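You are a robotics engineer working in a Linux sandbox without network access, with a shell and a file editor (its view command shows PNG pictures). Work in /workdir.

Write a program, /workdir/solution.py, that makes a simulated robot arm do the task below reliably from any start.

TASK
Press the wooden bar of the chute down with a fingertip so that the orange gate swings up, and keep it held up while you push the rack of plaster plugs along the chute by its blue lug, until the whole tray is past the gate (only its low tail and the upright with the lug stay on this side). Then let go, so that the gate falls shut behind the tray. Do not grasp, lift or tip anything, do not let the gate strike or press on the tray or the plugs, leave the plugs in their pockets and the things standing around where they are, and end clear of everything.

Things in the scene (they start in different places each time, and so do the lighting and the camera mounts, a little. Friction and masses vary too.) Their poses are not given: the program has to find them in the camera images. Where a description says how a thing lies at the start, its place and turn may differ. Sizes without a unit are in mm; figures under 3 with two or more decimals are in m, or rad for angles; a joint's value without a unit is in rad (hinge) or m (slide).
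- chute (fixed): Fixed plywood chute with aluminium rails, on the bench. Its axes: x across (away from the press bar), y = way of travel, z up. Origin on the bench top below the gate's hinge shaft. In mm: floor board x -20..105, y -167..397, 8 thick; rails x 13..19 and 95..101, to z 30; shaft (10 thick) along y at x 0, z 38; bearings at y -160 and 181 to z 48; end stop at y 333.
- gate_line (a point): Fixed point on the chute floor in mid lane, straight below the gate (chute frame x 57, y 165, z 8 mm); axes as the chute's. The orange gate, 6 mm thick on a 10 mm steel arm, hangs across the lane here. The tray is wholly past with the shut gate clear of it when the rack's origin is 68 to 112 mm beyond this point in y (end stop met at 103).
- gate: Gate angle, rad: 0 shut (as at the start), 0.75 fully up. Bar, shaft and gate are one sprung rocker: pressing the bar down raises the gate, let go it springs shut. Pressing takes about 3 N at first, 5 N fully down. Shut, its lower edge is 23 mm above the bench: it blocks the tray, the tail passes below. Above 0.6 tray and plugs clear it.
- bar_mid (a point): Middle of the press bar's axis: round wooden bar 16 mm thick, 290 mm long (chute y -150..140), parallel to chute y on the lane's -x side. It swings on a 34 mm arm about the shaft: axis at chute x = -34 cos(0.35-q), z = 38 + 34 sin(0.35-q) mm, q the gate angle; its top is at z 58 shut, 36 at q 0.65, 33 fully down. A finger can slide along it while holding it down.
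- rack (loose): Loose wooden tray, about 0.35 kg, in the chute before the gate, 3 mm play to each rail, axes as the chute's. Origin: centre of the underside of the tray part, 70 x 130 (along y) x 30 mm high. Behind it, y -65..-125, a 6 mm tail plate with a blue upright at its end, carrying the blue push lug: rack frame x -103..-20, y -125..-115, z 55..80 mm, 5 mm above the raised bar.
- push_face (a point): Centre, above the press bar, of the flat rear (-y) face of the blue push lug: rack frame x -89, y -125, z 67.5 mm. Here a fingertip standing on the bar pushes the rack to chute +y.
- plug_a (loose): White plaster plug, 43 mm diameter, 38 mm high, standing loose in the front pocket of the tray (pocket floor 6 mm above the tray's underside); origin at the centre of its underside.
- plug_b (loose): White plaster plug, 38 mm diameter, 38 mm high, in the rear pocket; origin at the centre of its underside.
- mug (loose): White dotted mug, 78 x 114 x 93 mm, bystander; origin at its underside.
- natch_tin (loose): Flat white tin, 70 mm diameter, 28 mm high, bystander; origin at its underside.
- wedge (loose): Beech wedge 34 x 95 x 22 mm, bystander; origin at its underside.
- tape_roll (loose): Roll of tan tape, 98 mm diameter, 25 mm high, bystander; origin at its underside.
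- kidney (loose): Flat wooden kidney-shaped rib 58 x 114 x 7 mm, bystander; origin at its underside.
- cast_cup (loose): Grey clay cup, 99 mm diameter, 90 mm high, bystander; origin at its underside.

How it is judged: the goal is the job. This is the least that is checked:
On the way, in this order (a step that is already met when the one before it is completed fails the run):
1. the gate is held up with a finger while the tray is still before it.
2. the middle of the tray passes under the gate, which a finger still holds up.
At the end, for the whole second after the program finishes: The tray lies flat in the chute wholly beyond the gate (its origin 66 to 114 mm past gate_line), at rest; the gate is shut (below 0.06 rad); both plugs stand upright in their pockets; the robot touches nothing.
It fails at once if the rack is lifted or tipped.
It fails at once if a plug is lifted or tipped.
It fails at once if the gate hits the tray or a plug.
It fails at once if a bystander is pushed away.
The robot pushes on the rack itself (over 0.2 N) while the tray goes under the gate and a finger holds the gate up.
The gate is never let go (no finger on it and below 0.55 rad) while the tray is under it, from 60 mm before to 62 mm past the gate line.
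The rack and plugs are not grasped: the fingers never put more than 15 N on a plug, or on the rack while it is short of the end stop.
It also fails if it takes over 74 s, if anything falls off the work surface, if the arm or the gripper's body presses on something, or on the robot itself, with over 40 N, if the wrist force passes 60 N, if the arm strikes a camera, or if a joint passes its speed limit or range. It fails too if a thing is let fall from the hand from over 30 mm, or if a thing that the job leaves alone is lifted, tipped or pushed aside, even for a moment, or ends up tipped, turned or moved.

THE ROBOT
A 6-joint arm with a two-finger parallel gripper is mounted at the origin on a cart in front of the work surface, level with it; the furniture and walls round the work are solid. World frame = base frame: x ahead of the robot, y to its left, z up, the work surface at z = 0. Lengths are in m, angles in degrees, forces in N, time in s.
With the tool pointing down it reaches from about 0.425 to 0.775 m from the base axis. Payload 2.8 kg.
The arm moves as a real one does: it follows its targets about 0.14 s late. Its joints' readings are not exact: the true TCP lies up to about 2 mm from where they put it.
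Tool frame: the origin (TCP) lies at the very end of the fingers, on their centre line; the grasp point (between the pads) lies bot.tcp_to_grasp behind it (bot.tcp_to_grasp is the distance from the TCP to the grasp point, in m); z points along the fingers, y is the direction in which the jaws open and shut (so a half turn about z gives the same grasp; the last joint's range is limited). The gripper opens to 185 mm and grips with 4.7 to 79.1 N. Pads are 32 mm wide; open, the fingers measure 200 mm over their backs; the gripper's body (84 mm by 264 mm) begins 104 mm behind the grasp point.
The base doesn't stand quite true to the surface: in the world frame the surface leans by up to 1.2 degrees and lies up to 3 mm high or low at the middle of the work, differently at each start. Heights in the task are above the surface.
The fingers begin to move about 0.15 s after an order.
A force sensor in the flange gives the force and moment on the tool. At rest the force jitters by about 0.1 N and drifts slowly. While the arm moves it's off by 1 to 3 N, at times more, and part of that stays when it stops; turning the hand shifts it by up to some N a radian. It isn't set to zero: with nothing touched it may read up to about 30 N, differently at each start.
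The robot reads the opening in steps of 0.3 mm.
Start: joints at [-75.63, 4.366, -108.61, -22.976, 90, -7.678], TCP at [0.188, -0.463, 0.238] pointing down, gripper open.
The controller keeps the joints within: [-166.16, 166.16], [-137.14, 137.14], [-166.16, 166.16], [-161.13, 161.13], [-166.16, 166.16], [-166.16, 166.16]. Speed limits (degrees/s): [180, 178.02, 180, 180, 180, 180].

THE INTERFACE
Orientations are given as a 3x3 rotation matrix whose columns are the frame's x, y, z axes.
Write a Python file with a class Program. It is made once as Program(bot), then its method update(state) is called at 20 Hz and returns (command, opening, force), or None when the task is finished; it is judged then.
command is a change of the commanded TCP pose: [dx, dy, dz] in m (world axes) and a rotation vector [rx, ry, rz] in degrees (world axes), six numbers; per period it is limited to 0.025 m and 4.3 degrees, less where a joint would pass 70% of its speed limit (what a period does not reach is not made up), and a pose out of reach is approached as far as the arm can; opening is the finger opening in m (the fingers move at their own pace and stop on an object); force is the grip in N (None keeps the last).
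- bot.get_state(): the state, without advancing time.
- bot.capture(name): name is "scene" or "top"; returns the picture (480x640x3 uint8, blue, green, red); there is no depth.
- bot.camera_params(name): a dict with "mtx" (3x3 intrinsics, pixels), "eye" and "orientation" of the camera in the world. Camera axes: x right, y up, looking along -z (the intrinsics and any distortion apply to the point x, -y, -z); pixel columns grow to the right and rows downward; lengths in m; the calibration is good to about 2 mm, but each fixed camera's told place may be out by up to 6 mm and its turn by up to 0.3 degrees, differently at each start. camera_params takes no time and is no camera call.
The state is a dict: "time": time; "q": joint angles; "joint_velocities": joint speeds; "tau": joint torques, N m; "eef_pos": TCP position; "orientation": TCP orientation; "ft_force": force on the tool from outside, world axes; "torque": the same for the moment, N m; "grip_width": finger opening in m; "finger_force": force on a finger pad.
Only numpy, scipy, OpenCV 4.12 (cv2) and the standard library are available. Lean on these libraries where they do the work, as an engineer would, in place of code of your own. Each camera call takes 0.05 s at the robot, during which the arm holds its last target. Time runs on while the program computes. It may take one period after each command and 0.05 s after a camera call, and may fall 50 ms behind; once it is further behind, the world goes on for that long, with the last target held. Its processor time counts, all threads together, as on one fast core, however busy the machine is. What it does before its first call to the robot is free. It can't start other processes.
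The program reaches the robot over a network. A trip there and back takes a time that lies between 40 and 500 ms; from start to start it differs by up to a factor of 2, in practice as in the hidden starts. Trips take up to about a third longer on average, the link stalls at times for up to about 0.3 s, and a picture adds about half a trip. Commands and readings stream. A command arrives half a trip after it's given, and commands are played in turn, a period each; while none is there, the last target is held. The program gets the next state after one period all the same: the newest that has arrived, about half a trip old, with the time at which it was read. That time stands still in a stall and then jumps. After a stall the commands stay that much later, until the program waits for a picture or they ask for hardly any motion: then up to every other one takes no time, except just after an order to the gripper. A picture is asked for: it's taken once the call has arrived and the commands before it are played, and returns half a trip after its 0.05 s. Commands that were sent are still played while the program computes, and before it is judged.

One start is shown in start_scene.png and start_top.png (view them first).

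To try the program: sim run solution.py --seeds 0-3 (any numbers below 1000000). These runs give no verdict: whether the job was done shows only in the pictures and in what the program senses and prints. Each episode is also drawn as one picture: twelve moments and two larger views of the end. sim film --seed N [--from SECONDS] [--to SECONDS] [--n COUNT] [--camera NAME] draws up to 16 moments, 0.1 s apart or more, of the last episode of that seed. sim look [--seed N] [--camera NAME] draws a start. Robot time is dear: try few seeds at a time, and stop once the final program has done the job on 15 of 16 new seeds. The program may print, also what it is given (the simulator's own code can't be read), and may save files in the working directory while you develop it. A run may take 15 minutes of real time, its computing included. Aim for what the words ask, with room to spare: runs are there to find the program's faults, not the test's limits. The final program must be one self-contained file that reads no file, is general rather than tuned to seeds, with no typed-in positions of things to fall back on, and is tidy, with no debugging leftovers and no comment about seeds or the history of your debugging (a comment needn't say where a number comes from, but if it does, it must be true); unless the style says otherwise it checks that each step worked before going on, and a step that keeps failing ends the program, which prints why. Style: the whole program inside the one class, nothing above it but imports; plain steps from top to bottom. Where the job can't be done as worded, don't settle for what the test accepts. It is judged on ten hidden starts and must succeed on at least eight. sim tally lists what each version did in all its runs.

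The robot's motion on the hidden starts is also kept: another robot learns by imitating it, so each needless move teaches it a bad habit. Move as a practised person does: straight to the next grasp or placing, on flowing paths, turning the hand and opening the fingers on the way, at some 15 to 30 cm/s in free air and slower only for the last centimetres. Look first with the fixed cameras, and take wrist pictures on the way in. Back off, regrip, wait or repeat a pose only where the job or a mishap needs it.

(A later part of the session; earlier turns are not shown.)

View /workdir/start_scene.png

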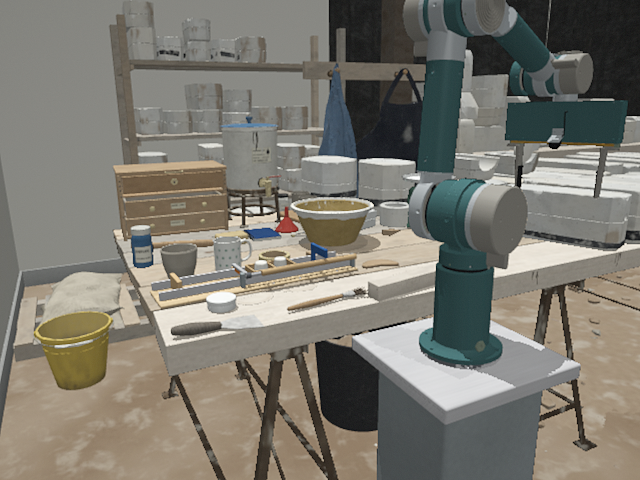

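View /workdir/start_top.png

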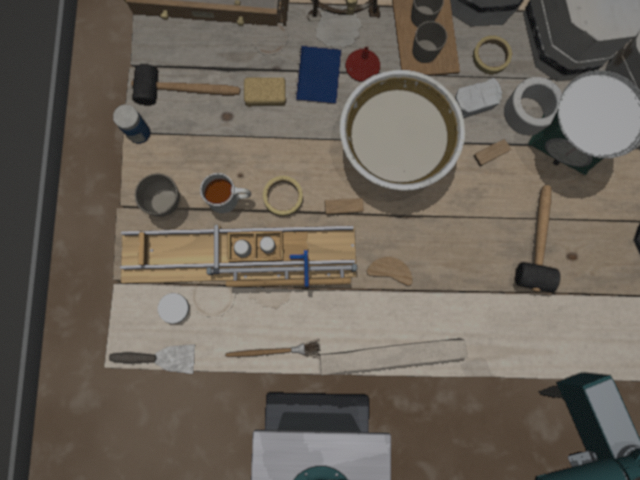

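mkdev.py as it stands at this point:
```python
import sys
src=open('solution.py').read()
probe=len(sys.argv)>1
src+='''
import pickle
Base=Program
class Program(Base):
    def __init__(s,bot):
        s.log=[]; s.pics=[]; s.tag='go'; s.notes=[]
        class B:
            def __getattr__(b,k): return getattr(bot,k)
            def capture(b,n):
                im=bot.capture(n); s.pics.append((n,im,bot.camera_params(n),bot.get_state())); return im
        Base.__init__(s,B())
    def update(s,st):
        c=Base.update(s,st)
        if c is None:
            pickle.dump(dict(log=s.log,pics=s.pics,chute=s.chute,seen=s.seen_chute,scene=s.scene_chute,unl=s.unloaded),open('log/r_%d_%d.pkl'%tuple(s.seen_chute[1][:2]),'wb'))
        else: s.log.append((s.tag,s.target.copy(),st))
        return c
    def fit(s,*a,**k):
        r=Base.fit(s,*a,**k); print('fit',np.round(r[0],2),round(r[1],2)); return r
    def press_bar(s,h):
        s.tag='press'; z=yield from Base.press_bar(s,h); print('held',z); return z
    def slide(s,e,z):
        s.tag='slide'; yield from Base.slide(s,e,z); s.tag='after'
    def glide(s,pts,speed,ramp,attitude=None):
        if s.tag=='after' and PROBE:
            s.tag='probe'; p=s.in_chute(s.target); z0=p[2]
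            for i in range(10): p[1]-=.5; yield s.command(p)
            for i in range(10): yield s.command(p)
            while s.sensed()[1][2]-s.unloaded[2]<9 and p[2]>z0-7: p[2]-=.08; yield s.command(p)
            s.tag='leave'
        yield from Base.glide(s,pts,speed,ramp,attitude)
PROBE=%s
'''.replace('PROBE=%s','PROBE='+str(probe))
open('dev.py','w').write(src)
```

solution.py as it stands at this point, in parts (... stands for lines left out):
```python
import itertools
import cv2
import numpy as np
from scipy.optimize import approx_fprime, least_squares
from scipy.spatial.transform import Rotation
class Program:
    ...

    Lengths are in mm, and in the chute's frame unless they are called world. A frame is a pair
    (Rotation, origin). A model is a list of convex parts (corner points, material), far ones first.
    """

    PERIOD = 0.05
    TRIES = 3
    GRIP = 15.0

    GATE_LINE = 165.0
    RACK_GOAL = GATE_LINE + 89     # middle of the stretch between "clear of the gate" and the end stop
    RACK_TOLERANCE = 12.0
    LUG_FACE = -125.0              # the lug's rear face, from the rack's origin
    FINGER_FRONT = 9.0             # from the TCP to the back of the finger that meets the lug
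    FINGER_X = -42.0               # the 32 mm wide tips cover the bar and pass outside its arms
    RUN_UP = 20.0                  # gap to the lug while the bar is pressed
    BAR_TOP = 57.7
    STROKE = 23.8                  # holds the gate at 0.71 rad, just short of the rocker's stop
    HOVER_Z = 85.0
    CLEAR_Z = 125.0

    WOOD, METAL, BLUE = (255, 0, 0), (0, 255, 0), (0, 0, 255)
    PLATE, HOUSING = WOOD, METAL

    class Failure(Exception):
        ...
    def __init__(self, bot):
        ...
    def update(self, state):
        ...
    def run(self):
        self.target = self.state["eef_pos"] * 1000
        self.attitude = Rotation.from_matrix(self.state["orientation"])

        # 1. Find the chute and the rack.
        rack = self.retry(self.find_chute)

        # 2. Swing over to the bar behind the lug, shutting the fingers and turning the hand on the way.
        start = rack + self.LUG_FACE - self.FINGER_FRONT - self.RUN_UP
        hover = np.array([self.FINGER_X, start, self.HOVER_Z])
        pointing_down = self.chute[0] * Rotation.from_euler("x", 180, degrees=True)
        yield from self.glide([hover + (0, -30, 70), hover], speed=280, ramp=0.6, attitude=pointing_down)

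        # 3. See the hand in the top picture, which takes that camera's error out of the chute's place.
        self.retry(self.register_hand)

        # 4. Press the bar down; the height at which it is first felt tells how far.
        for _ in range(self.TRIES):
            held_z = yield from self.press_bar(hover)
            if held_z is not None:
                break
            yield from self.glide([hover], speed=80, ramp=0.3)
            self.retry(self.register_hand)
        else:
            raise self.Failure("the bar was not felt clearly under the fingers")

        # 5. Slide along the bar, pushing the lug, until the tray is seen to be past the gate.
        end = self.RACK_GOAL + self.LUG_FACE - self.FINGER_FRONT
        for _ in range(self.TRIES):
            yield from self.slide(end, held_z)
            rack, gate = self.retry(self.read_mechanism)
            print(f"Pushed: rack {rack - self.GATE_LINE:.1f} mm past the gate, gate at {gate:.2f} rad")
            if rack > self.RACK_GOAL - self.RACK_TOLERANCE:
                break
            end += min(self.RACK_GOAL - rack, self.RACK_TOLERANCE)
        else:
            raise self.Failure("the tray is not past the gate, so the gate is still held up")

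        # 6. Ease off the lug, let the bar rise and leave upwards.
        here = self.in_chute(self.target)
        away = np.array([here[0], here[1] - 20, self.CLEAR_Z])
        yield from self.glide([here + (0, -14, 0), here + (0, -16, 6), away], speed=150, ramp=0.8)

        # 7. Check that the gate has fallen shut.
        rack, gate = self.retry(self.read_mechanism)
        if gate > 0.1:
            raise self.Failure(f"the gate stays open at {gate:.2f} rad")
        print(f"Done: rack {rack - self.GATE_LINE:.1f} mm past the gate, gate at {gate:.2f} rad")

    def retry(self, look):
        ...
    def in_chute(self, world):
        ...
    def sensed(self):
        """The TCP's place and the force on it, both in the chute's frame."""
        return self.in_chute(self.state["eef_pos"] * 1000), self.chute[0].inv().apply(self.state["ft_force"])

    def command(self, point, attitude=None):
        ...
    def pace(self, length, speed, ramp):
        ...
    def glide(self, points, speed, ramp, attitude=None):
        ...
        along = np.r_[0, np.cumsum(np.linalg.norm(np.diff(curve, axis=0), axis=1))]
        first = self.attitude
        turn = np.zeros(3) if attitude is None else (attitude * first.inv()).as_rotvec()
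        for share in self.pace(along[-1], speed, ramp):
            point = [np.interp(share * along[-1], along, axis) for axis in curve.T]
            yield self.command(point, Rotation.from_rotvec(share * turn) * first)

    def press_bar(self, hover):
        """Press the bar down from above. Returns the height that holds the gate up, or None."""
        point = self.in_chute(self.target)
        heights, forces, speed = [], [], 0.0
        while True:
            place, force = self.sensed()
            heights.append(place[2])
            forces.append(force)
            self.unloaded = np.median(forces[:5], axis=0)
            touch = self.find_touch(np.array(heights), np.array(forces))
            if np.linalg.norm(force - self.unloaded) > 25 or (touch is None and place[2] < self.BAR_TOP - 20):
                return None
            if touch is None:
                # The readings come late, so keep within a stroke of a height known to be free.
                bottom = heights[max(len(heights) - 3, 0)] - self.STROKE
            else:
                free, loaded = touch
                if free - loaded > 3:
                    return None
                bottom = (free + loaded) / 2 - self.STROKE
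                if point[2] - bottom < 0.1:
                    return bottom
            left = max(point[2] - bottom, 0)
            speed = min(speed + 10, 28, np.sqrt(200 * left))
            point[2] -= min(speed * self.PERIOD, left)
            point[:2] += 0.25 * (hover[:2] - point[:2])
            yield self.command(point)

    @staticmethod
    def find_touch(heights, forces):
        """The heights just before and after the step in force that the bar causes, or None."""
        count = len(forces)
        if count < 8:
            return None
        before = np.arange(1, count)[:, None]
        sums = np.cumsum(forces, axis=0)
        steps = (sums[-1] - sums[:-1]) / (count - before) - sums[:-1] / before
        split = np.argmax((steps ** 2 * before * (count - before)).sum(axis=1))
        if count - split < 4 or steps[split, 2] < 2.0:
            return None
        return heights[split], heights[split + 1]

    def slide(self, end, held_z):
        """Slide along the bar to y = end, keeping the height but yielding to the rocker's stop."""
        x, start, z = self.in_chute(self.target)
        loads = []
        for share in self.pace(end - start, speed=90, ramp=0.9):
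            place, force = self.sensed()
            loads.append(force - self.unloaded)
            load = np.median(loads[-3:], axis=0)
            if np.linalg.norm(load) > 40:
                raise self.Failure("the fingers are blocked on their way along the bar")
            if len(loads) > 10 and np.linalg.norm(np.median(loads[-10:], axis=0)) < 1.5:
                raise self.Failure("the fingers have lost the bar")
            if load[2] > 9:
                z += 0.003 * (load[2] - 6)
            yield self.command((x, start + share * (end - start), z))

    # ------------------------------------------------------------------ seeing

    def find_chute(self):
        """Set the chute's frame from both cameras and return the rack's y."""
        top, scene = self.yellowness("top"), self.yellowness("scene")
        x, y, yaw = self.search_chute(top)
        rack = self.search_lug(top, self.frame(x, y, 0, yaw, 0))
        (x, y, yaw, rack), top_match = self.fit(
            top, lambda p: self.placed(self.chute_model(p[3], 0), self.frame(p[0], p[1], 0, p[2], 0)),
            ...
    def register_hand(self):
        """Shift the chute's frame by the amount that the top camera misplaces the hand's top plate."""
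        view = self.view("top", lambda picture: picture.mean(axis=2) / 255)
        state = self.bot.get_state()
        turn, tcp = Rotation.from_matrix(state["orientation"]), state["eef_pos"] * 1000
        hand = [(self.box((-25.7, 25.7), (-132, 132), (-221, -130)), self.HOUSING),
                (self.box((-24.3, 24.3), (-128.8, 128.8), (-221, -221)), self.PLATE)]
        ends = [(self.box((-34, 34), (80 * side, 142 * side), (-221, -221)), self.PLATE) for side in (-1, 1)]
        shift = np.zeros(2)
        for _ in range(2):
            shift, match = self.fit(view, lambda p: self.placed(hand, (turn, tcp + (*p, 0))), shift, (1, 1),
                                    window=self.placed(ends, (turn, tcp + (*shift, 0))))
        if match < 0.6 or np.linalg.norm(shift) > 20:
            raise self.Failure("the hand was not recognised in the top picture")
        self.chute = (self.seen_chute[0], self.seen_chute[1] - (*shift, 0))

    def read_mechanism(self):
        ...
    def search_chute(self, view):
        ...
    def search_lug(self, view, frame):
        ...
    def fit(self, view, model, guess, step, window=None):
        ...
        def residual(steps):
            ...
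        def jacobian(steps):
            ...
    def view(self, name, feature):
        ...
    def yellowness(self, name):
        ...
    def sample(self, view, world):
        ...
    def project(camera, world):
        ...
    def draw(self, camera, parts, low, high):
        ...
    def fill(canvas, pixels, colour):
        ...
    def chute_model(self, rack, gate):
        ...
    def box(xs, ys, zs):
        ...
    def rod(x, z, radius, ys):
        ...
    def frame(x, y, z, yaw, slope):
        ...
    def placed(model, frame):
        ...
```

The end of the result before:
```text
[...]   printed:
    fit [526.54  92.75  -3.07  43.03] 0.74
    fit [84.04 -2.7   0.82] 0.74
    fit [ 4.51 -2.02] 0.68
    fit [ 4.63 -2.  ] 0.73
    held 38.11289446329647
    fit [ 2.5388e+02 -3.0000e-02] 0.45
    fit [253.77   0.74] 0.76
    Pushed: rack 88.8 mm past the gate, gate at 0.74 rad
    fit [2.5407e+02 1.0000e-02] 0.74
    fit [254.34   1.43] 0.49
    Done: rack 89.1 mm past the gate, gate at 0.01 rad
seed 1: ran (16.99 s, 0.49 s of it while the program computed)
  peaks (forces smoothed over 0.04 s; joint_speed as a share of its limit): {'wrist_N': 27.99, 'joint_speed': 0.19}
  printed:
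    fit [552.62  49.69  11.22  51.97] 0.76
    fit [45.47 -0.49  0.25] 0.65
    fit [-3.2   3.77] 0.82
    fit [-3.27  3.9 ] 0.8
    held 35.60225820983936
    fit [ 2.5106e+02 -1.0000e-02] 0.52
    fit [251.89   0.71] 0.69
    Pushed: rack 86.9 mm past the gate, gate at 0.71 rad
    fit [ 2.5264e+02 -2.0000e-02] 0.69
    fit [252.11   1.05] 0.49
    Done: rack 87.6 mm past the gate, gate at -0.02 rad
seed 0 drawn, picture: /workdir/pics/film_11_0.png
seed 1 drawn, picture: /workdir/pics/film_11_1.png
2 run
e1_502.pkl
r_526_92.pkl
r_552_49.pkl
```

```bash
cd /workdir; cat > show.py <<'E'
import pickle,sys,numpy as np
np.set_printoptions(precision=2,suppress=True,linewidth=200)
d=pickle.load(open(sys.argv[1],'rb')); R,o=d['chute']; n=int(sys.argv[2])
for i,(t,p,s) in enumerate(d['log']):
    if i%(n*3 if t=='go' else n)==0: print(t,'%.2f'%s['time'],R.inv().apply(p-o),R.inv().apply(s['eef_pos']*1000-o),R.inv().apply(s['ft_force'])-d['unl'],R.inv().apply(s['torque']))
E
python3 show.py log/r_552_49.pkl 2; python3 show.py log/r_526_92.pkl 2
```

View /workdir/pics/film_11_1.png

```text
go 0.00 [-460.13 -426.28  239.56] [-460.23 -426.35  239.58] [-2.78 -6.5   0.03] [0.02 0.   0.01]
go 1.52 [-439.67 -411.56  235.36] [-460.23 -426.35  239.58] [-2.69 -6.52  0.08] [-0.   -0.    0.01]
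go 1.84 [-378.16 -367.05  222.12] [-458.98 -425.77  240.53] [-3.7  -6.45  0.48] [-0.02  0.09 -0.01]
go 2.10 [-312.95 -319.36  206.92] [-430.58 -405.5   234.32] [-2.88 -6.32  0.13] [-0.02  0.04  0.  ]
go 2.42 [-248.34 -271.38  190.18] [-364.1  -357.41  220.1 ] [-1.64 -6.67  1.19] [ 0.01 -0.02 -0.  ]
go 2.70 [-184.64 -223.03  171.19] [-303.78 -313.07  206.71] [-1.27 -5.23  0.59] [0.02 0.02 0.  ]
go 3.04 [-122.63 -174.12  148.43] [-231.12 -259.48  189.08] [-0.59 -4.22 -0.4 ] [0.03 0.01 0.02]
go 3.34 [ -65.74 -124.9   117.41] [-170.04 -208.87  166.42] [-0.7  -2.33 -1.21] [0.04 0.01 0.02]
go 3.64 [-44.54 -98.47  86.98] [-109.29 -160.04  142.14] [ 1.36 -1.91 -1.33] [ 0.02 -0.    0.02]
press 3.83 [-43.84 -98.68  84.98] [ -73.52 -129.    122.03] [ 0.55 -0.33  0.  ] [ 0.04 -0.05  0.04]
press 4.47 [ -43.03 -100.14   84.98] [-44.02 -98.57  87.05] [-0.24  0.    0.04] [0.03 0.02 0.03]
press 4.59 [ -42.58 -100.97   83.48] [-44.18 -98.45  86.54] [ 0.    0.14 -0.19] [0.03 0.01 0.04]
press 4.69 [ -42.33 -101.43   80.68] [-44.32 -98.37  86.2 ] [-0.07 -0.01  0.09] [0.03 0.   0.04]
press 4.78 [ -42.18 -101.69   77.88] [-44.39 -98.32  85.96] [0.21 0.48 0.79] [0.03 0.   0.03]
press 4.88 [ -42.1  -101.84   75.08] [-44.69 -98.17  84.97] [ 0.42 -0.24  0.55] [ 0.01 -0.01  0.05]
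press 4.97 [ -42.06 -101.92   72.28] [-44.64 -98.19  84.05] [ 0.09 -0.32  0.14] [0.03 0.01 0.04]
press 5.08 [ -42.03 -101.97   69.48] [-43.7  -98.69  83.35] [0.25 0.44 0.67] [ 0.04 -0.02  0.05]
press 5.18 [ -42.02 -101.99   66.68] [-43.06 -99.81  81.18] [0.17 0.65 1.  ] [0.02 0.   0.05]
press 5.28 [ -42.01 -102.01   63.88] [ -42.18 -101.01   79.27] [0.79 0.26 0.23] [0.03 0.01 0.05]
press 5.39 [ -42.01 -102.02   61.08] [ -40.85 -102.37   77.07] [0.01 0.19 0.1 ] [ 0.02 -0.01  0.05]
press 5.48 [ -42.   -102.02   58.28] [ -39.86 -103.18   75.35] [0.42 0.5  0.46] [ 0.02 -0.01  0.06]
press 5.58 [ -42.   -102.02   55.48] [ -40.4  -103.13   72.17] [0.06 0.21 0.49] [0.04 0.02 0.05]
press 5.67 [ -42.   -102.02   52.68] [ -41.16 -102.86   68.99] [0.66 0.73 0.3 ] [0.04 0.01 0.06]
press 5.79 [ -42.   -102.03   49.88] [ -41.56 -102.71   65.41] [ 0.29 -0.03  0.18] [0.03 0.01 0.04]
press 5.86 [ -42.   -102.03   47.08] [ -41.67 -102.67   63.46] [ 0.27 -0.2   0.15] [0.02 0.01 0.05]
press 5.97 [ -42.   -102.03   44.28] [ -41.8  -102.62   60.1 ] [-0.88  0.38  0.27] [0.03 0.01 0.04]
press 6.08 [ -42.   -102.03   41.48] [ -42.11 -102.68   57.31] [-5.58  0.26  7.12] [0.11 1.52 0.05]
press 6.17 [ -42.   -102.03   38.68] [ -42.16 -102.75   54.55] [-5.82  0.46  5.85] [0.08 1.37 0.04]
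press 6.29 [ -42.   -102.03   36.48] [ -42.12 -102.79   51.29] [-5.    0.73  5.12] [0.04 1.26 0.04]
press 6.38 [ -42.   -102.03   35.6 ] [ -42.14 -102.79   48.98] [-5.15  0.36  4.89] [0.02 1.2  0.03]
slide 6.49 [ -42.   -101.95   35.6 ] [ -42.12 -102.81   45.92] [-3.8  -0.32  4.49] [0.05 1.14 0.03]
slide 6.58 [ -42.   -101.44   35.6 ] [ -42.08 -102.83   43.49] [-4.24  0.56  5.13] [0.1  1.13 0.04]
slide 6.68 [-42.   -99.92  35.6 ] [ -42.1  -102.85   40.68] [-4.85  0.11  4.81] [0.04 1.13 0.04]
slide 6.78 [-42.   -96.85  35.6 ] [ -42.1  -102.85   38.35] [-3.49  0.09  4.72] [-0.02  0.92  0.04]
slide 6.87 [-42.   -91.94  35.6 ] [ -42.04 -102.86   36.9 ] [-1.96  0.86  4.26] [0.07 0.69 0.05]
slide 6.96 [-42.  -85.3  35.6] [ -42.   -102.87   36.5 ] [-2.05  1.13  4.55] [0.15 0.68 0.06]
slide 7.09 [-42.   -77.36  35.6 ] [ -42.04 -102.85   36.52] [-0.51 -0.01  4.39] [-0.02  0.32  0.04]
slide 7.19 [-42.   -68.71  35.6 ] [ -41.98 -102.29   36.54] [-0.48 -4.82  4.82] [-1.17  0.1  -0.  ]
slide 7.25 [-42.   -59.84  35.6 ] [ -41.94 -100.75   36.32] [-0.07 -5.18  4.82] [-1.24 -0.08 -0.01]
slide 7.33 [-42.   -50.96  35.6 ] [-42.1  -97.37  35.65] [ 0.39 -5.62  5.42] [-1.25 -0.15 -0.01]
slide 7.47 [-42.   -42.08  35.6 ] [-42.37 -88.72  34.82] [ 0.39 -6.27  6.  ] [-1.4  -0.03 -0.02]
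slide 7.59 [-42.  -33.2  35.6] [-42.43 -79.21  34.81] [-0.25 -6.94  4.81] [-1.54  0.08 -0.02]
slide 7.67 [-42.   -24.32  35.6 ] [-42.46 -72.78  34.79] [-0.07 -6.8   5.38] [-1.5   0.05 -0.02]
slide 7.79 [-42.   -15.44  35.6 ] [-42.45 -64.75  34.78] [-0.73 -7.31  5.51] [-1.58  0.1  -0.03]
slide 7.86 [-42.    -6.56  35.6 ] [-42.44 -59.41  34.76] [-0.47 -7.16  4.95] [-1.57  0.09 -0.04]
slide 7.98 [-42.     2.33  35.6 ] [-42.45 -48.51  34.74] [-0.24 -6.82  6.09] [-1.56  0.06 -0.03]
slide 8.07 [-42.    11.21  35.6 ] [-42.45 -40.35  34.72] [-0.52 -5.54  5.61] [-1.55  0.07 -0.01]
slide 8.18 [-42.    20.09  35.6 ] [-42.45 -31.44  34.71] [-0.16 -6.81  5.6 ] [-1.57  0.07 -0.03]
slide 8.28 [-42.    28.97  35.6 ] [-42.44 -21.8   34.68] [-0.8  -6.48  5.78] [-1.56  0.07 -0.03]
slide 8.39 [-42.    37.85  35.6 ] [-42.44 -12.17  34.66] [-0.37 -6.61  5.17] [-1.57  0.08 -0.02]
slide 8.48 [-42.    46.73  35.6 ] [-42.45  -4.02  34.64] [ 0.36 -6.53  5.  ] [-1.55  0.06 -0.02]
slide 8.58 [-42.    55.61  35.6 ] [-42.45   4.87  34.62] [-0.18 -6.16  4.75] [-1.57  0.08 -0.02]
slide 8.68 [-42.    64.49  35.6 ] [-42.44  13.76  34.61] [-0.08 -6.68  4.71] [-1.56  0.08 -0.02]
slide 8.78 [-42.    73.37  35.6 ] [-42.45  21.9   34.58] [-0.1  -6.63  4.91] [-1.56  0.08 -0.01]
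slide 8.88 [-42.    82.26  35.6 ] [-42.44  30.79  34.57] [-0.5  -6.99  5.25] [-1.57  0.08 -0.02]
slide 8.99 [-42.    91.06  35.6 ] [-42.44  41.15  34.54] [-0.11 -6.72  4.95] [-1.57  0.08 -0.02]
slide 9.09 [-42.    99.43  35.6 ] [-42.44  50.03  34.52] [-0.48 -6.96  4.85] [-1.56  0.08 -0.02]
slide 9.19 [-42.   106.79  35.6 ] [-42.44  58.92  34.5 ] [-0.07 -6.63  6.25] [-1.57  0.06 -0.02]
slide 9.29 [-42.  112.6  35.6] [-42.45  67.8   34.48] [ 0.25 -5.52  5.79] [-1.6   0.07 -0.  ]
slide 9.38 [-42.   116.57  35.6 ] [-42.58  75.91  34.45] [-1.09 -7.14  5.61] [-1.68  0.05 -0.03]
slide 9.47 [-42.   118.82  35.6 ] [-42.83  83.97  34.43] [-0.16 -7.66  6.31] [-1.77  0.02 -0.04]
slide 9.58 [-42.   119.76  35.6 ] [-43.28  93.19  34.39] [-0.35 -6.87  7.43] [-1.87 -0.04 -0.03]
slide 9.69 [-42.   119.99  35.6 ] [-43.84 101.36  34.36] [ 1.14 -7.75  7.63] [-1.92 -0.09 -0.03]
probe 9.78 [-42.  119.5  35.6] [-44.25 107.2   34.36] [-0.63 -8.18  6.4 ] [-1.79  0.04 -0.04]
probe 10.46 [-42.  118.5  35.6] [-44.09 117.77  34.94] [ 0.39 -6.01  3.94] [-1.37  0.03 -0.02]
probe 10.54 [-42.  117.5  35.6] [-44.1  117.77  34.94] [ 0.38 -6.27  4.07] [-1.38  0.03 -0.03]
probe 10.62 [-42.  116.5  35.6] [-44.1  117.77  34.94] [ 0.44 -6.2   4.03] [-1.36  0.03 -0.04]
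probe 10.71 [-42.  115.5  35.6] [-44.1  117.77  34.94] [ 0.68 -6.15  3.92] [-1.37  0.03 -0.04]
probe 10.84 [-42.  115.   35.6] [-44.09 117.77  34.94] [ 0.47 -6.37  3.94] [-1.37  0.04 -0.02]
probe 10.92 [-42.  115.   35.6] [-44.09 117.77  34.94] [ 0.5  -6.21  3.85] [-1.38  0.03 -0.02]
probe 11.02 [-42.  115.   35.6] [-44.1  117.77  34.94] [ 0.52 -6.12  4.12] [-1.38  0.04 -0.02]
probe 11.16 [-42.  115.   35.6] [-44.07 117.64  34.94] [-0.25 -1.37  4.19] [-0.26  0.23  0.02]
probe 11.26 [-42.  115.   35.6] [-44.05 117.55  34.82] [-0.64  1.59  4.61] [0.53 0.28 0.06]
probe 11.35 [-42.   115.    35.52] [-43.93 117.33  34.76] [-1.32  3.41  3.76] [0.95 0.51 0.08]
probe 11.43 [-42.   115.    35.36] [-43.55 116.81  34.92] [-2.48  3.01  3.84] [0.84 0.62 0.08]
probe 11.54 [-42.  115.   35.2] [-43.04 116.18  35.16] [-2.29  3.18  4.06] [0.82 0.62 0.07]
probe 11.64 [-42.   115.    35.04] [-42.73 115.78  35.31] [-2.02  3.05  3.9 ] [0.83 0.62 0.07]
probe 11.74 [-42.   115.    34.88] [-42.4  115.27  35.66] [-1.66  3.21  3.69] [0.85 0.58 0.07]
probe 11.86 [-42.   115.    34.72] [-42.16 114.9   36.03] [-2.37  3.19  3.89] [0.87 0.56 0.08]
probe 11.93 [-42.   115.    34.56] [-42.12 114.83  36.05] [-1.92  3.21  3.8 ] [0.93 0.51 0.07]
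probe 12.06 [-42.  115.   34.4] [-42.09 114.76  36.07] [-1.62  3.62  4.13] [0.99 0.42 0.08]
probe 12.13 [-42.   115.    34.24] [-42.1  114.75  36.07] [-1.83  3.67  3.85] [1.04 0.42 0.08]
probe 12.26 [-42.   115.    34.08] [-42.1  114.74  36.07] [-1.58  4.36  4.06] [1.15 0.4  0.08]
probe 12.35 [-42.   115.    33.92] [-42.08 114.64  36.09] [-0.63  3.69  4.29] [1.1  0.2  0.08]
probe 12.46 [-42.   115.    33.76] [-41.94 114.47  36.19] [-2.2   3.11  4.46] [0.86 0.52 0.09]
probe 12.55 [-42.  115.   33.6] [-41.66 114.21  36.39] [-2.95  2.41  4.72] [0.6  0.8  0.06]
probe 12.66 [-42.   115.    33.44] [-41.58 114.19  35.99] [-3.74  2.72  4.98] [0.55 0.86 0.07]
probe 12.75 [-42.   115.    33.28] [-41.55 114.19  35.57] [-3.59  2.54  4.87] [0.57 0.79 0.07]
probe 12.83 [-42.   115.    33.12] [-41.52 114.19  35.29] [-3.    2.47  4.58] [0.58 0.76 0.07]
probe 12.91 [-42.   115.    32.96] [-41.49 114.19  35.09] [-2.83  2.59  4.39] [0.58 0.75 0.08]
probe 13.03 [-42.  115.   32.8] [-41.46 114.19  34.84] [-3.23  2.56  4.87] [0.59 0.79 0.08]
probe 13.09 [-42.   115.    32.64] [-41.44 114.19  34.72] [-2.87  2.72  4.45] [0.6  0.82 0.06]
probe 13.24 [-42.   115.    32.48] [-41.39 114.19  34.47] [-3.61  2.3   4.81] [0.59 0.91 0.07]
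probe 13.35 [-42.   115.    32.32] [-41.35 114.19  34.31] [-4.42  2.79  6.03] [0.63 1.2  0.07]
probe 13.45 [-42.   115.    32.16] [-41.31 114.19  34.23] [-6.79  2.45  8.23] [0.66 1.73 0.07]
leave 13.56 [-42.   114.84  32.22] [-41.26 114.19  34.16] [-8.94  2.97 10.55] [0.68 2.29 0.07]
leave 13.65 [-42.   113.76  32.68] [-41.23 114.2   34.09] [-10.72   3.01  12.32] [0.7  2.75 0.07]
leave 13.75 [-42.   110.95  34.53] [-41.19 114.2   34.02] [-13.08   3.16  14.48] [0.72 3.27 0.08]
leave 13.83 [-42.   107.66  40.14] [-41.16 114.2   33.96] [-14.68   3.02  15.97] [0.74 3.73 0.07]
leave 13.92 [-42.   105.42  49.85] [-41.13 114.2   33.9 ] [-16.65   3.63  17.73] [0.75 4.14 0.07]
leave 14.04 [-42.   103.87  62.5 ] [-41.12 114.17  33.88] [-17.42   4.8   18.39] [1.13 4.36 0.07]
leave 14.11 [-42.   102.7   76.76] [-41.13 114.12  33.86] [-17.34   7.14  19.48] [1.74 4.31 0.12]
leave 14.24 [-42.   101.78  91.04] [-40.73 111.9   35.04] [1.3  4.68 4.33] [ 1.08 -0.2   0.09]
leave 14.35 [-42.   101.07 103.76] [-43.06 107.85  39.33] [1.74 2.19 1.67] [ 0.55 -0.36  0.08]
leave 14.43 [-42.   100.55 113.72] [-43.99 105.17  46.86] [ 0.78  1.32 -0.59] [ 0.2  -0.13  0.06]
leave 14.56 [-42.   100.23 120.28] [-43.16 102.63  62.08] [0.66 0.97 0.62] [ 0.02 -0.02  0.04]
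leave 14.65 [-42.   100.06 123.66] [-43.44 101.77  70.62] [ 0.37 -0.27 -0.81] [0.04 0.01 0.03]
leave 14.72 [-42.   100.01 124.83] [-44.04 101.12  79.02] [ 0.01  0.07 -0.83] [0.03 0.02 0.04]
leave 14.85 [-42. 100. 125.] [-43.18 100.09  96.09] [0.29 0.46 0.92] [0.04 0.01 0.05]
go 0.00 [-303.86 -571.28  245.87] [-303.93 -571.39  245.89] [ 8.59  3.64 -0.13] [ 0.14 -0.01  0.04]
go 1.17 [-290.58 -549.91  241.3 ] [-303.81 -571.74  246.35] [ 8.44  3.64 -0.75] [ 0.14 -0.01  0.04]
go 1.46 [-250.68 -485.45  226.97] [-298.61 -565.02  247.1 ] [ 8.32  2.97 -0.74] [ 0.13 -0.01  0.04]
go 1.76 [-208.47 -416.75  210.6 ] [-269.52 -517.22  235.47] [ 6.76  3.82 -1.21] [0.11 0.05 0.04]
go 2.06 [-166.76 -348.12  192.71] [-227.21 -448.94  219.96] [ 5.65  3.48 -0.36] [0.12 0.1  0.04]
go 2.38 [-125.8  -279.65  172.62] [-182.87 -376.54  201.91] [ 3.16  2.89 -0.62] [0.11 0.16 0.04]
go 2.67 [ -86.21 -211.58  148.83] [-142.22 -310.24  185.72] [ 3.09  2.94 -0.61] [0.09 0.17 0.06]
go 2.97 [ -50.39 -145.64  117.1 ] [-102.75 -243.74  164.48] [2.42 2.54 0.42] [0.04 0.19 0.05]
go 3.27 [ -37.33 -113.65   87.02] [ -67.12 -173.44  133.28] [1.26 1.2  0.57] [0.01 0.21 0.06]
press 3.48 [ -38.46 -112.28   85.02] [ -46.96 -134.1   109.79] [ 1.23  1.23 -0.68] [0.05 0.16 0.06]
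press 3.98 [ -40.01 -111.71   85.02] [ -36.49 -113.55   87.29] [-0.04 -0.01  0.21] [-0.03  0.24  0.07]
press 4.12 [ -40.88 -111.38   83.52] [ -36.74 -113.47   86.65] [ 0.38 -0.12  0.  ] [-0.04  0.22  0.06]
press 4.21 [ -41.37 -111.2    80.72] [ -37.02 -113.41   86.32] [0.67 0.27 0.18] [-0.04  0.21  0.06]
press 4.30 [ -41.65 -111.1    77.92] [ -38.52 -112.98   85.35] [ 0.83 -0.07 -0.41] [-0.04  0.2   0.06]
press 4.38 [ -41.8  -111.04   75.12] [ -40.12 -112.42   84.34] [-0.34 -0.2  -0.75] [-0.04  0.24  0.05]
press 4.51 [ -41.89 -111.01   72.32] [ -40.53 -111.99   84.26] [ 0.53 -0.37  0.26] [-0.05  0.22  0.06]
press 4.62 [ -41.94 -110.99   69.52] [ -40.56 -111.79   82.71] [-0.3  -0.31  0.13] [-0.04  0.23  0.07]
press 4.71 [ -41.96 -110.98   66.72] [ -41.17 -111.64   79.66] [ 0.39 -0.15  0.62] [-0.04  0.21  0.06]
press 4.82 [ -41.98 -110.98   63.92] [ -41.6  -111.55   76.11] [ 0.38 -0.04 -0.33] [-0.04  0.23  0.06]
press 4.91 [ -41.99 -110.97   61.12] [ -41.71 -111.41   73.39] [ 0.71  0.04 -0.26] [-0.03  0.22  0.05]
press 5.00 [ -41.99 -110.97   58.32] [ -41.75 -111.39   70.78] [ 0.1  -0.13 -0.12] [-0.06  0.24  0.07]
press 5.12 [ -42.   -110.97   55.52] [ -41.79 -111.37   67.5 ] [-0.26 -0.12 -0.08] [-0.06  0.23  0.06]
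press 5.19 [ -42.   -110.97   52.72] [ -41.82 -111.36   65.39] [-0.11 -0.94  0.43] [-0.06  0.22  0.05]
press 5.30 [ -42.   -110.97   49.92] [ -41.84 -111.36   62.66] [ 0.88  0.37 -0.53] [-0.03  0.2   0.05]
press 5.41 [ -42.   -110.97   47.12] [ -42.1  -111.35   59.76] [-5.53  0.17  5.69] [-0.1   1.61  0.05]
press 5.51 [ -42.   -110.97   44.32] [ -42.17 -111.34   56.96] [-4.88 -0.38  5.11] [-0.08  1.48  0.05]
press 5.62 [ -42.   -110.97   41.52] [ -42.14 -111.34   53.93] [-5.15  0.23  5.23] [-0.08  1.39  0.06]
press 5.71 [ -42.   -110.97   39.19] [ -42.07 -111.34   51.37] [-3.65 -0.64  4.84] [-0.06  1.33  0.04]
press 5.82 [ -42.   -110.97   38.11] [ -41.96 -111.35   48.34] [-4.24  0.39  4.58] [-0.05  1.33  0.06]
slide 5.92 [ -42.   -110.89   38.11] [ -41.92 -111.36   45.54] [-3.71 -0.63  4.71] [-0.09  1.31  0.04]
slide 6.01 [ -42.   -110.38   38.11] [ -41.91 -111.36   42.97] [-4.19  0.67  4.4 ] [-0.07  1.3   0.05]
slide 6.12 [ -42.   -108.86   38.11] [ -41.86 -111.37   40.4 ] [-3.12  0.38  3.76] [-0.04  1.01  0.05]
slide 6.21 [ -42.   -105.79   38.11] [ -41.77 -111.37   39.23] [-2.16 -0.22  4.03] [-0.07  0.84  0.04]
slide 6.28 [ -42.   -100.88   38.11] [ -41.74 -111.36   38.99] [-2.39 -0.47  4.01] [-0.18  0.92  0.05]
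slide 6.41 [-42.   -94.24  38.11] [ -41.65 -111.16   39.06] [-1.61 -3.42  3.82] [-0.88  0.72  0.01]
slide 6.51 [-42.   -86.3   38.11] [ -41.44 -110.06   39.23] [-0.63 -4.78  4.22] [-1.11  0.24  0.02]
slide 6.61 [-42.   -77.64  38.11] [ -41.49 -107.33   39.21] [ 0.29 -4.84  4.04] [-1.22  0.15  0.02]
slide 6.72 [-42.   -68.77  38.11] [ -41.68 -102.27   39.14] [ 0.55 -5.2   4.46] [-1.22  0.13  0.  ]
slide 6.80 [-42.   -59.89  38.11] [-41.93 -96.95  39.06] [-0.02 -4.92  4.12] [-1.22  0.13  0.02]
slide 6.92 [-42.   -51.01  38.11] [-42.54 -88.39  38.93] [-1.97 -9.6   5.56] [-2.07  0.42 -0.02]
slide 7.02 [-42.   -42.12  38.11] [-43.07 -80.08  38.77] [-0.83 -7.05  4.69] [-1.61  0.36 -0.01]
slide 7.12 [-42.   -33.24  38.11] [-43.21 -71.29  38.63] [-0.82 -6.2   5.35] [-1.6   0.34 -0.01]
slide 7.19 [-42.   -24.36  38.11] [-43.23 -64.64  38.6 ] [-0.56 -6.25  5.13] [-1.6   0.35 -0.01]
slide 7.31 [-42.   -15.47  38.11] [-43.26 -54.28  38.57] [-0.38 -6.89  4.76] [-1.63  0.36 -0.02]
slide 7.39 [-42.    -6.59  38.11] [-43.29 -46.89  38.55] [-0.79 -6.5   5.74] [-1.59  0.34 -0.01]
slide 7.51 [-42.     2.29  38.11] [-43.33 -36.54  38.51] [-0.9  -5.96  4.76] [-1.59  0.36 -0.02]
slide 7.61 [-42.    11.18  38.11] [-43.35 -27.67  38.49] [-0.92 -6.67  4.69] [-1.59  0.36 -0.01]
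slide 7.72 [-42.    20.06  38.11] [-43.38 -18.07  38.46] [-0.44 -6.46  4.69] [-1.61  0.35 -0.02]
slide 7.82 [-42.    28.94  38.11] [-43.41  -9.2   38.43] [-0.51 -6.93  5.06] [-1.64  0.35 -0.02]
slide 7.89 [-42.    37.83  38.11] [-43.43  -2.54  38.41] [-0.24 -6.37  5.22] [-1.6   0.35 -0.02]
slide 8.01 [-42.    46.71  38.11] [-43.46   7.8   38.37] [-1.   -7.01  5.09] [-1.6   0.36 -0.01]
slide 8.10 [-42.    55.6   38.11] [-43.49  15.94  38.35] [-0.4  -6.39  5.47] [-1.62  0.35 -0.01]
slide 8.21 [-42.    64.48  38.11] [-43.53  25.55  38.3 ] [-1.79 -6.55  5.8 ] [-1.61  0.36 -0.  ]
slide 8.32 [-42.    73.36  38.11] [-43.58  35.16  38.25] [-0.77 -6.97  5.33] [-1.6   0.35 -0.01]
slide 8.40 [-42.    82.25  38.11] [-43.6   42.55  38.23] [-1.04 -6.8   5.48] [-1.58  0.38 -0.  ]
slide 8.51 [-42.    91.05  38.11] [-43.63  52.16  38.2 ] [-0.74 -5.5   4.83] [-1.59  0.36 -0.  ]
slide 8.60 [-42.    99.43  38.11] [-43.65  60.3   38.17] [-0.25 -7.69  4.66] [-1.63  0.36 -0.01]
slide 8.72 [-42.   106.79  38.11] [-43.66  70.52  38.12] [-0.2  -7.21  5.53] [-1.62  0.34 -0.01]
slide 8.78 [-42.   112.6   38.11] [-43.68  75.7   38.1 ] [ 0.59 -6.88  5.02] [-1.6   0.36 -0.  ]
slide 8.90 [-42.   116.57  38.11] [-43.7   86.73  38.06] [-0.83 -7.52  4.57] [-1.61  0.35 -0.  ]
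slide 9.02 [-42.   118.82  38.11] [-43.72  96.6   38.03] [-1.27 -6.68  4.87] [-1.57  0.38 -0.  ]
slide 9.11 [-42.   119.76  38.11] [-43.74 103.55  38.01] [-1.05 -6.72  4.58] [-1.53  0.35 -0.  ]
slide 9.19 [-42.   119.99  38.11] [-43.76 108.87  38.  ] [-0.51 -7.44  5.13] [-1.54  0.35 -0.02]
probe 9.31 [-42.   119.5   38.11] [-43.79 114.33  37.98] [-0.65 -6.78  4.59] [-1.5   0.35  0.  ]
probe 9.92 [-42.   118.5   38.11] [-43.8  119.    37.96] [-0.93 -7.32  5.04] [-1.62  0.4  -0.01]
probe 10.03 [-42.   117.5   38.11] [-43.8  119.    37.96] [-0.89 -7.36  4.66] [-1.63  0.39 -0.  ]
probe 10.12 [-42.   116.5   38.11] [-43.8  119.    37.96] [-0.87 -7.21  4.88] [-1.63  0.4  -0.02]
probe 10.22 [-42.   115.5   38.11] [-43.8  119.    37.96] [-0.94 -7.21  5.22] [-1.61  0.4  -0.02]
probe 10.32 [-42.   115.    38.11] [-43.8  119.    37.96] [-0.96 -7.56  4.99] [-1.62  0.39 -0.  ]
probe 10.40 [-42.   115.    38.11] [-43.8  119.    37.96] [-0.93 -7.33  5.06] [-1.64  0.39 -0.01]
probe 10.52 [-42.   115.    38.11] [-43.77 118.93  37.96] [-1.56 -4.02  4.25] [-0.94  0.59  0.01]
probe 10.62 [-42.   115.    38.11] [-43.66 118.79  37.94] [-3.65  1.16  4.06] [0.32 1.15 0.07]
probe 10.70 [-42.   115.    38.11] [-43.54 118.47  37.91] [-0.81  4.05  4.64] [1.01 0.56 0.08]
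probe 10.82 [-42.   115.    38.03] [-43.14 117.19  37.8 ] [-1.    4.13  4.64] [1.07 0.43 0.11]
probe 10.93 [-42.   115.    37.87] [-42.9  116.14  37.69] [-0.87  4.08  3.56] [0.99 0.42 0.08]
probe 11.03 [-42.   115.    37.71] [-42.73 115.48  37.95] [-1.13  4.01  3.66] [0.91 0.53 0.08]
probe 11.12 [-42.   115.    37.55] [-42.54 115.15  38.24] [-2.25  3.11  3.3 ] [0.77 0.76 0.1 ]
probe 11.22 [-42.   115.    37.39] [-42.29 114.78  38.39] [-2.27  3.21  3.29] [0.74 0.8  0.09]
probe 11.32 [-42.   115.    37.23] [-42.14 114.59  38.45] [-3.27  2.84  2.98] [0.66 0.89 0.08]
probe 11.39 [-42.   115.    37.07] [-42.06 114.51  38.5 ] [-3.26  2.67  3.36] [0.61 0.94 0.09]
probe 11.53 [-42.   115.    36.91] [-41.9  114.41  38.59] [-3.53  2.14  3.03] [0.47 1.04 0.08]
probe 11.62 [-42.   115.    36.75] [-41.79 114.35  38.67] [-3.85  1.84  3.04] [0.35 1.09 0.07]
probe 11.72 [-42.   115.    36.59] [-41.63 114.31  38.77] [-3.59  1.14  3.4 ] [0.19 1.12 0.05]
probe 11.82 [-42.   115.    36.43] [-41.49 114.29  38.87] [-3.42  0.51  2.9 ] [0.06 1.14 0.06]
probe 11.92 [-42.   115.    36.27] [-41.33 114.3   38.99] [-3.02  0.09  3.2 ] [-0.06  1.15  0.05]
probe 12.02 [-42.   115.    36.11] [-41.29 114.3   38.71] [-2.83 -0.28  3.24] [-0.1   1.03  0.05]
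probe 12.11 [-42.   115.    35.95] [-41.27 114.29  38.27] [-1.59  0.24  4.03] [-0.01  0.73  0.05]
probe 12.22 [-42.   115.    35.79] [-41.25 114.28  37.88] [-0.91  0.74  3.98] [0.06 0.45 0.06]
probe 12.32 [-42.   115.    35.63] [-41.24 114.28  37.59] [-0.3   1.22  4.31] [0.1  0.26 0.06]
probe 12.43 [-42.   115.    35.47] [-41.22 114.28  37.37] [0.4  1.22 4.18] [0.12 0.1  0.07]
probe 12.52 [-42.   115.    35.31] [-41.21 114.28  37.2 ] [1.32 1.14 4.35] [ 0.13 -0.04  0.06]
probe 12.61 [-42.   115.    35.15] [-41.19 114.28  37.04] [1.5  1.11 4.88] [ 0.14 -0.11  0.06]
probe 12.70 [-42.   115.    34.99] [-41.16 114.28  36.86] [1.73 1.1  4.74] [ 0.12 -0.14  0.05]
probe 12.80 [-42.   115.    34.83] [-41.13 114.28  36.69] [1.67 1.26 5.  ] [ 0.07 -0.12  0.06]
probe 12.92 [-42.   115.    34.67] [-41.08 114.3   36.58] [-0.34 -0.07  7.13] [-0.12  0.35  0.05]
leave 13.02 [-42.   114.97  34.6 ] [-41.04 114.31  36.52] [-1.59 -0.64  9.13] [-0.29  0.75  0.05]
leave 13.12 [-42.   114.49  34.8 ] [-40.99 114.32  36.44] [-3.87 -1.5  11.45] [-0.49  1.24  0.02]
leave 13.22 [-42.   112.64  35.71] [-40.99 114.32  36.4 ] [-3.94 -1.51 12.87] [-0.49  1.22  0.04]
leave 13.32 [-42.   109.29  39.04] [-40.97 114.32  36.34] [-5.37 -2.32 14.34] [-0.61  1.51  0.04]
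leave 13.43 [-42.   106.48  46.59] [-40.98 114.32  36.34] [-4.9  -1.89 14.55] [-0.57  1.39  0.04]
leave 13.51 [-42.   104.61  57.63] [-40.99 114.24  36.33] [-4.43  2.45 15.16] [0.5  1.25 0.08]
leave 13.62 [-42.   103.27  70.91] [-41.09 113.73  36.65] [0.02 5.25 3.95] [1.18 0.22 0.1 ]
leave 13.71 [-42.   102.22  85.03] [-41.69 111.02  38.13] [1.35 3.81 2.72] [ 0.89 -0.07  0.1 ]
leave 13.82 [-42.   101.41  98.36] [-43.04 106.9   44.42] [0.73 1.14 0.46] [0.38 0.01 0.08]
leave 13.92 [-42.   100.79 109.54] [-45.   103.31  53.93] [-0.16 -0.96 -0.78] [-0.01  0.1   0.06]
leave 14.02 [-42.   100.37 117.63] [-46.37 101.2   65.66] [-0.39 -0.09 -0.96] [-0.05  0.23  0.05]
leave 14.12 [-42.   100.13 122.39] [-45.85 100.23  79.72] [ 0.67 -0.1  -0.06] [-0.04  0.21  0.06]
leave 14.22 [-42.   100.03 124.46] [-45.33  99.5   94.34] [ 0.21  0.9  -0.02] [-0.03  0.23  0.06]
leave 14.31 [-42.   100.   124.97] [-45.07  99.06 103.97] [0.14 0.6  0.24] [-0.03  0.21  0.05]
```

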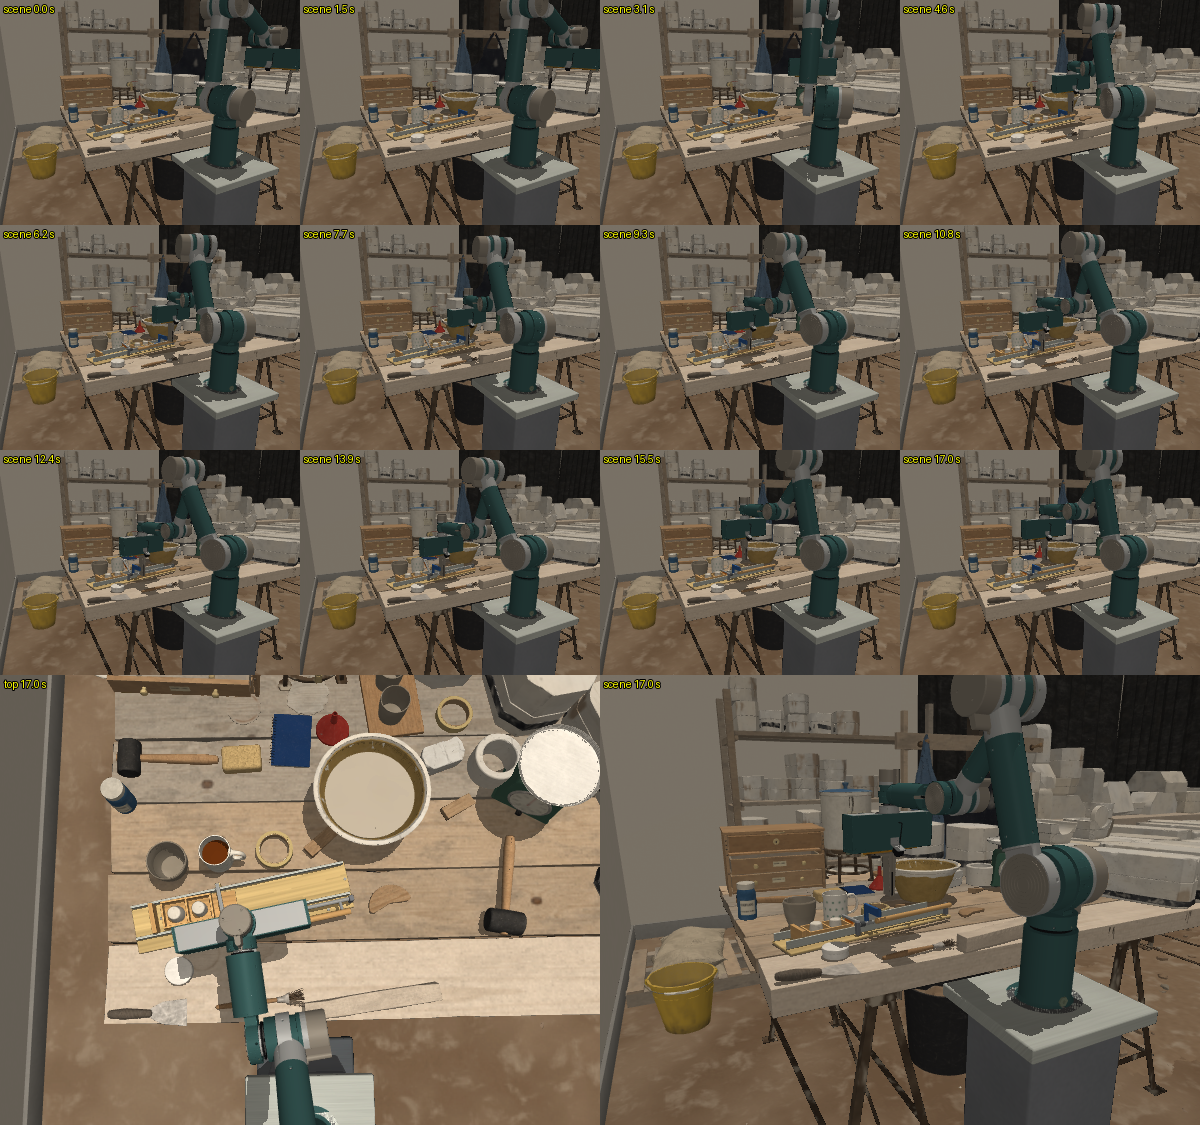

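```bash
cd /workdir; python3 - <<'E'
s=open('solution.py').read()
def rep(a,b):
    global s
    assert s.count(a)==1,a
    s=s.replace(a,b)
rep("FINGER_X = -42.0 ","FINGER_X = -41.0 ")
rep("HOVER_Z = 85.0","HOVER_Z = 80.0")
rep("""            held_z = yield from self.press_bar(hover)
            if held_z is not None:
                break
""","""            if (yield from self.press_bar(hover)):
                break
            print("Pressing again: the bar was not felt clearly")
""")
rep("self.slide(end, held_z)","self.slide(end)")
rep("""                break
            end += min""","""                break
            if gate < 0.6:
                raise self.Failure("the gate is too low to push on")
            end += min""")
rep('''        """The TCP's place and the force on it, both in the chute's frame."""
        return self.in_chute(self.state["eef_pos"] * 1000), self.chute[0].inv().apply(self.state["ft_force"])
''','''        """The load on the hand in the chute's axes: the force, then the moment as a force at the fingertips."""
        return self.chute[0].inv().apply([self.state["ft_force"], self.state["torque"] / self.SENSOR_ARM]).ravel()
''')
rep("    GRIP = 15.0\n","    GRIP = 15.0\n    SENSOR_ARM = 0.25              # m from the force sensor to the fingertips\n")
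a=s.index("    def press_bar"); b=s.index("    # ------------------------------------------------------------------ seeing")
s=s[:a]+'''    def press_bar(self, hover):
        """Press the bar down by one stroke from where it is first felt. Returns whether that worked."""
        point = self.in_chute(self.target)
        heights, loads, speed = [], [], 0.0
        while True:
            heights.append(self.in_chute(self.state["eef_pos"] * 1000)[2])
            loads.append(self.sensed())
            self.unloaded = np.median(loads[:5], axis=0)
            if np.linalg.norm((loads[-1] - self.unloaded)[:3]) > 25:
                return False
            touch = self.find_touch(np.array(loads))
            if touch is None:
                if heights[-1] < self.BAR_TOP - 18:
                    return False
                # The readings come late, so keep within a stroke of a height known to be free.
                bottom = heights[-3:][0] - self.STROKE
            else:
                free, loaded = heights[touch - 1], heights[touch]
                if free - loaded > 3.5:     # a gap in the readings hides the height of the touch
                    return False
                bottom = (free + loaded) / 2 - self.STROKE
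                if point[2] - bottom < 0.1:
                    return True
            left = max(point[2] - bottom, 0)
            speed = min(speed + 10, 28, np.sqrt(200 * left))
            point[2] -= min(speed * self.PERIOD, left)
            point[:2] += 0.3 * (hover[:2] - point[:2])
            yield self.command(point)

    @staticmethod
    def find_touch(loads):
        """The index of the first reading with the bar under the fingers, or None.

        The readings are split where they step most. The bar pushes up and, as it swings, drags sideways.
        """
        count = len(loads)
        if count < 8:
            return None
        before = np.arange(1, count)[:, None]
        sums = np.cumsum(loads, axis=0)
        steps = (sums[-1] - sums[:-1]) / (count - before) - sums[:-1] / before
        split = np.argmax((steps ** 2 * before * (count - before)).sum(axis=1))
        if count - split < 4 or steps[split, 2] < 1.5 or np.linalg.norm(steps[split, 3:]) < 0.6:
            return None
        return split + 1

    def slide(self, end):
        """Slide along the bar to y = end, keeping the height but yielding to the rocker's stop."""
        x, start, z = self.in_chute(self.target)
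        loads = []
        for share in self.pace(end - start, speed=90, ramp=0.9):
            loads.append(self.sensed() - self.unloaded)
            force = np.median(loads[-3:], axis=0)[:3]
            if np.linalg.norm(force) > 40:
                raise self.Failure("the fingers are blocked on their way along the bar")
            if len(loads) > 10 and np.median(np.linalg.norm(loads[-10:], axis=1)) < 2:
                raise self.Failure("the fingers have lost the bar")
            if force[2] > 9:
                z += 0.003 * (force[2] - 6)
            yield self.command((x, start + share * (end - start), z))

'''+s[b:]
rep("match < 0.6 or np","match < 0.5 or np")
open('solution.py','w').write(s)
m=open('mkdev.py').read()
m=m.replace("def slide(s,e,z)","def slide(s,e)").replace("Base.slide(s,e,z)","Base.slide(s,e)").replace("s.sensed()[1][2]","s.sensed()[2]").replace("print('held',z)","print('held',z,s.in_chute(s.target))")
open('mkdev.py','w').write(m)
E
sed -i "s/-d\['unl'\]/-d['unl'][:3]/" show.py
cat > off.py <<'E'
import pickle,glob,numpy as np,copy
from solution import *
np.set_printoptions(precision=2,suppress=True,linewidth=200)
class Bot:
    def capture(b,n): return b.d[n][0]
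    def camera_params(b,n):
        c=dict(b.d[n][1]); c['eye']=c['eye']+b.e.get(n,0); return c
    def get_state(b): return b.st
b=Bot(); P=Program(b)
for f in sorted(glob.glob('data/*')):
    b.d=pickle.load(open(f,'rb')); o=[]
    for e in ([0,0,0],[0,.01,.01],[0,-.01,.01],[0,.01,-.01],[0,-.01,-.01]):
        b.e={'scene':np.array(e)}
        try: P.find_chute(); o.append(P.chute[0].as_euler('ZXY',degrees=True)[1])
        except Exception as x: o.append(99)
    print(f,np.array(o))
for f in sorted(glob.glob('log/r_*')):
    d=pickle.load(open(f,'rb')); n,im,cam,b.st=d['pics'][2]; b.d={n:(im,cam)}; P.seen_chute=d['seen']; o=[]
    for e in ([0,0,0],[.01,.01,0],[-.01,.01,0],[.01,-.01,0],[-.01,-.01,0]):
        b.e={'top':np.array(e)}
        try: P.register_hand(); o+=list((P.seen_chute[1]-P.chute[1]-np.array(e)*1000)[:2])
        except Exception as x: o+=[99,99]
    print(f,np.array(o))
E
OMP_NUM_THREADS=1 python3 off.py
```

```text
data/000_899.pkl [0.82 0.82 0.78 0.76 0.83]
data/001_928.pkl [0.25 0.25 0.14 0.23 0.2 ]
data/002_931.pkl [ 1.03  1.    1.01 99.   99.  ]
data/003_933.pkl [0.32 0.26 0.28 0.28 0.36]
data/004_934.pkl [-0.42 99.   99.   -0.39 -0.39]
data/005_965.pkl [ 0.09 99.    0.08  0.08  0.09]
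data/006_968.pkl [ 1.1   1.07  1.06 99.   99.  ]
data/007_962.pkl [0.74 0.7  0.64 0.77 0.81]
log/r_526_92.pkl [  4.63  -2.     4.46 -11.4    4.84  -2.    99.    99.     4.59  -2.  ]
log/r_552_49.pkl [-3.27  3.9  -3.3   4.   -3.27  3.91 -3.24  4.04 -3.33  4.  ]
```

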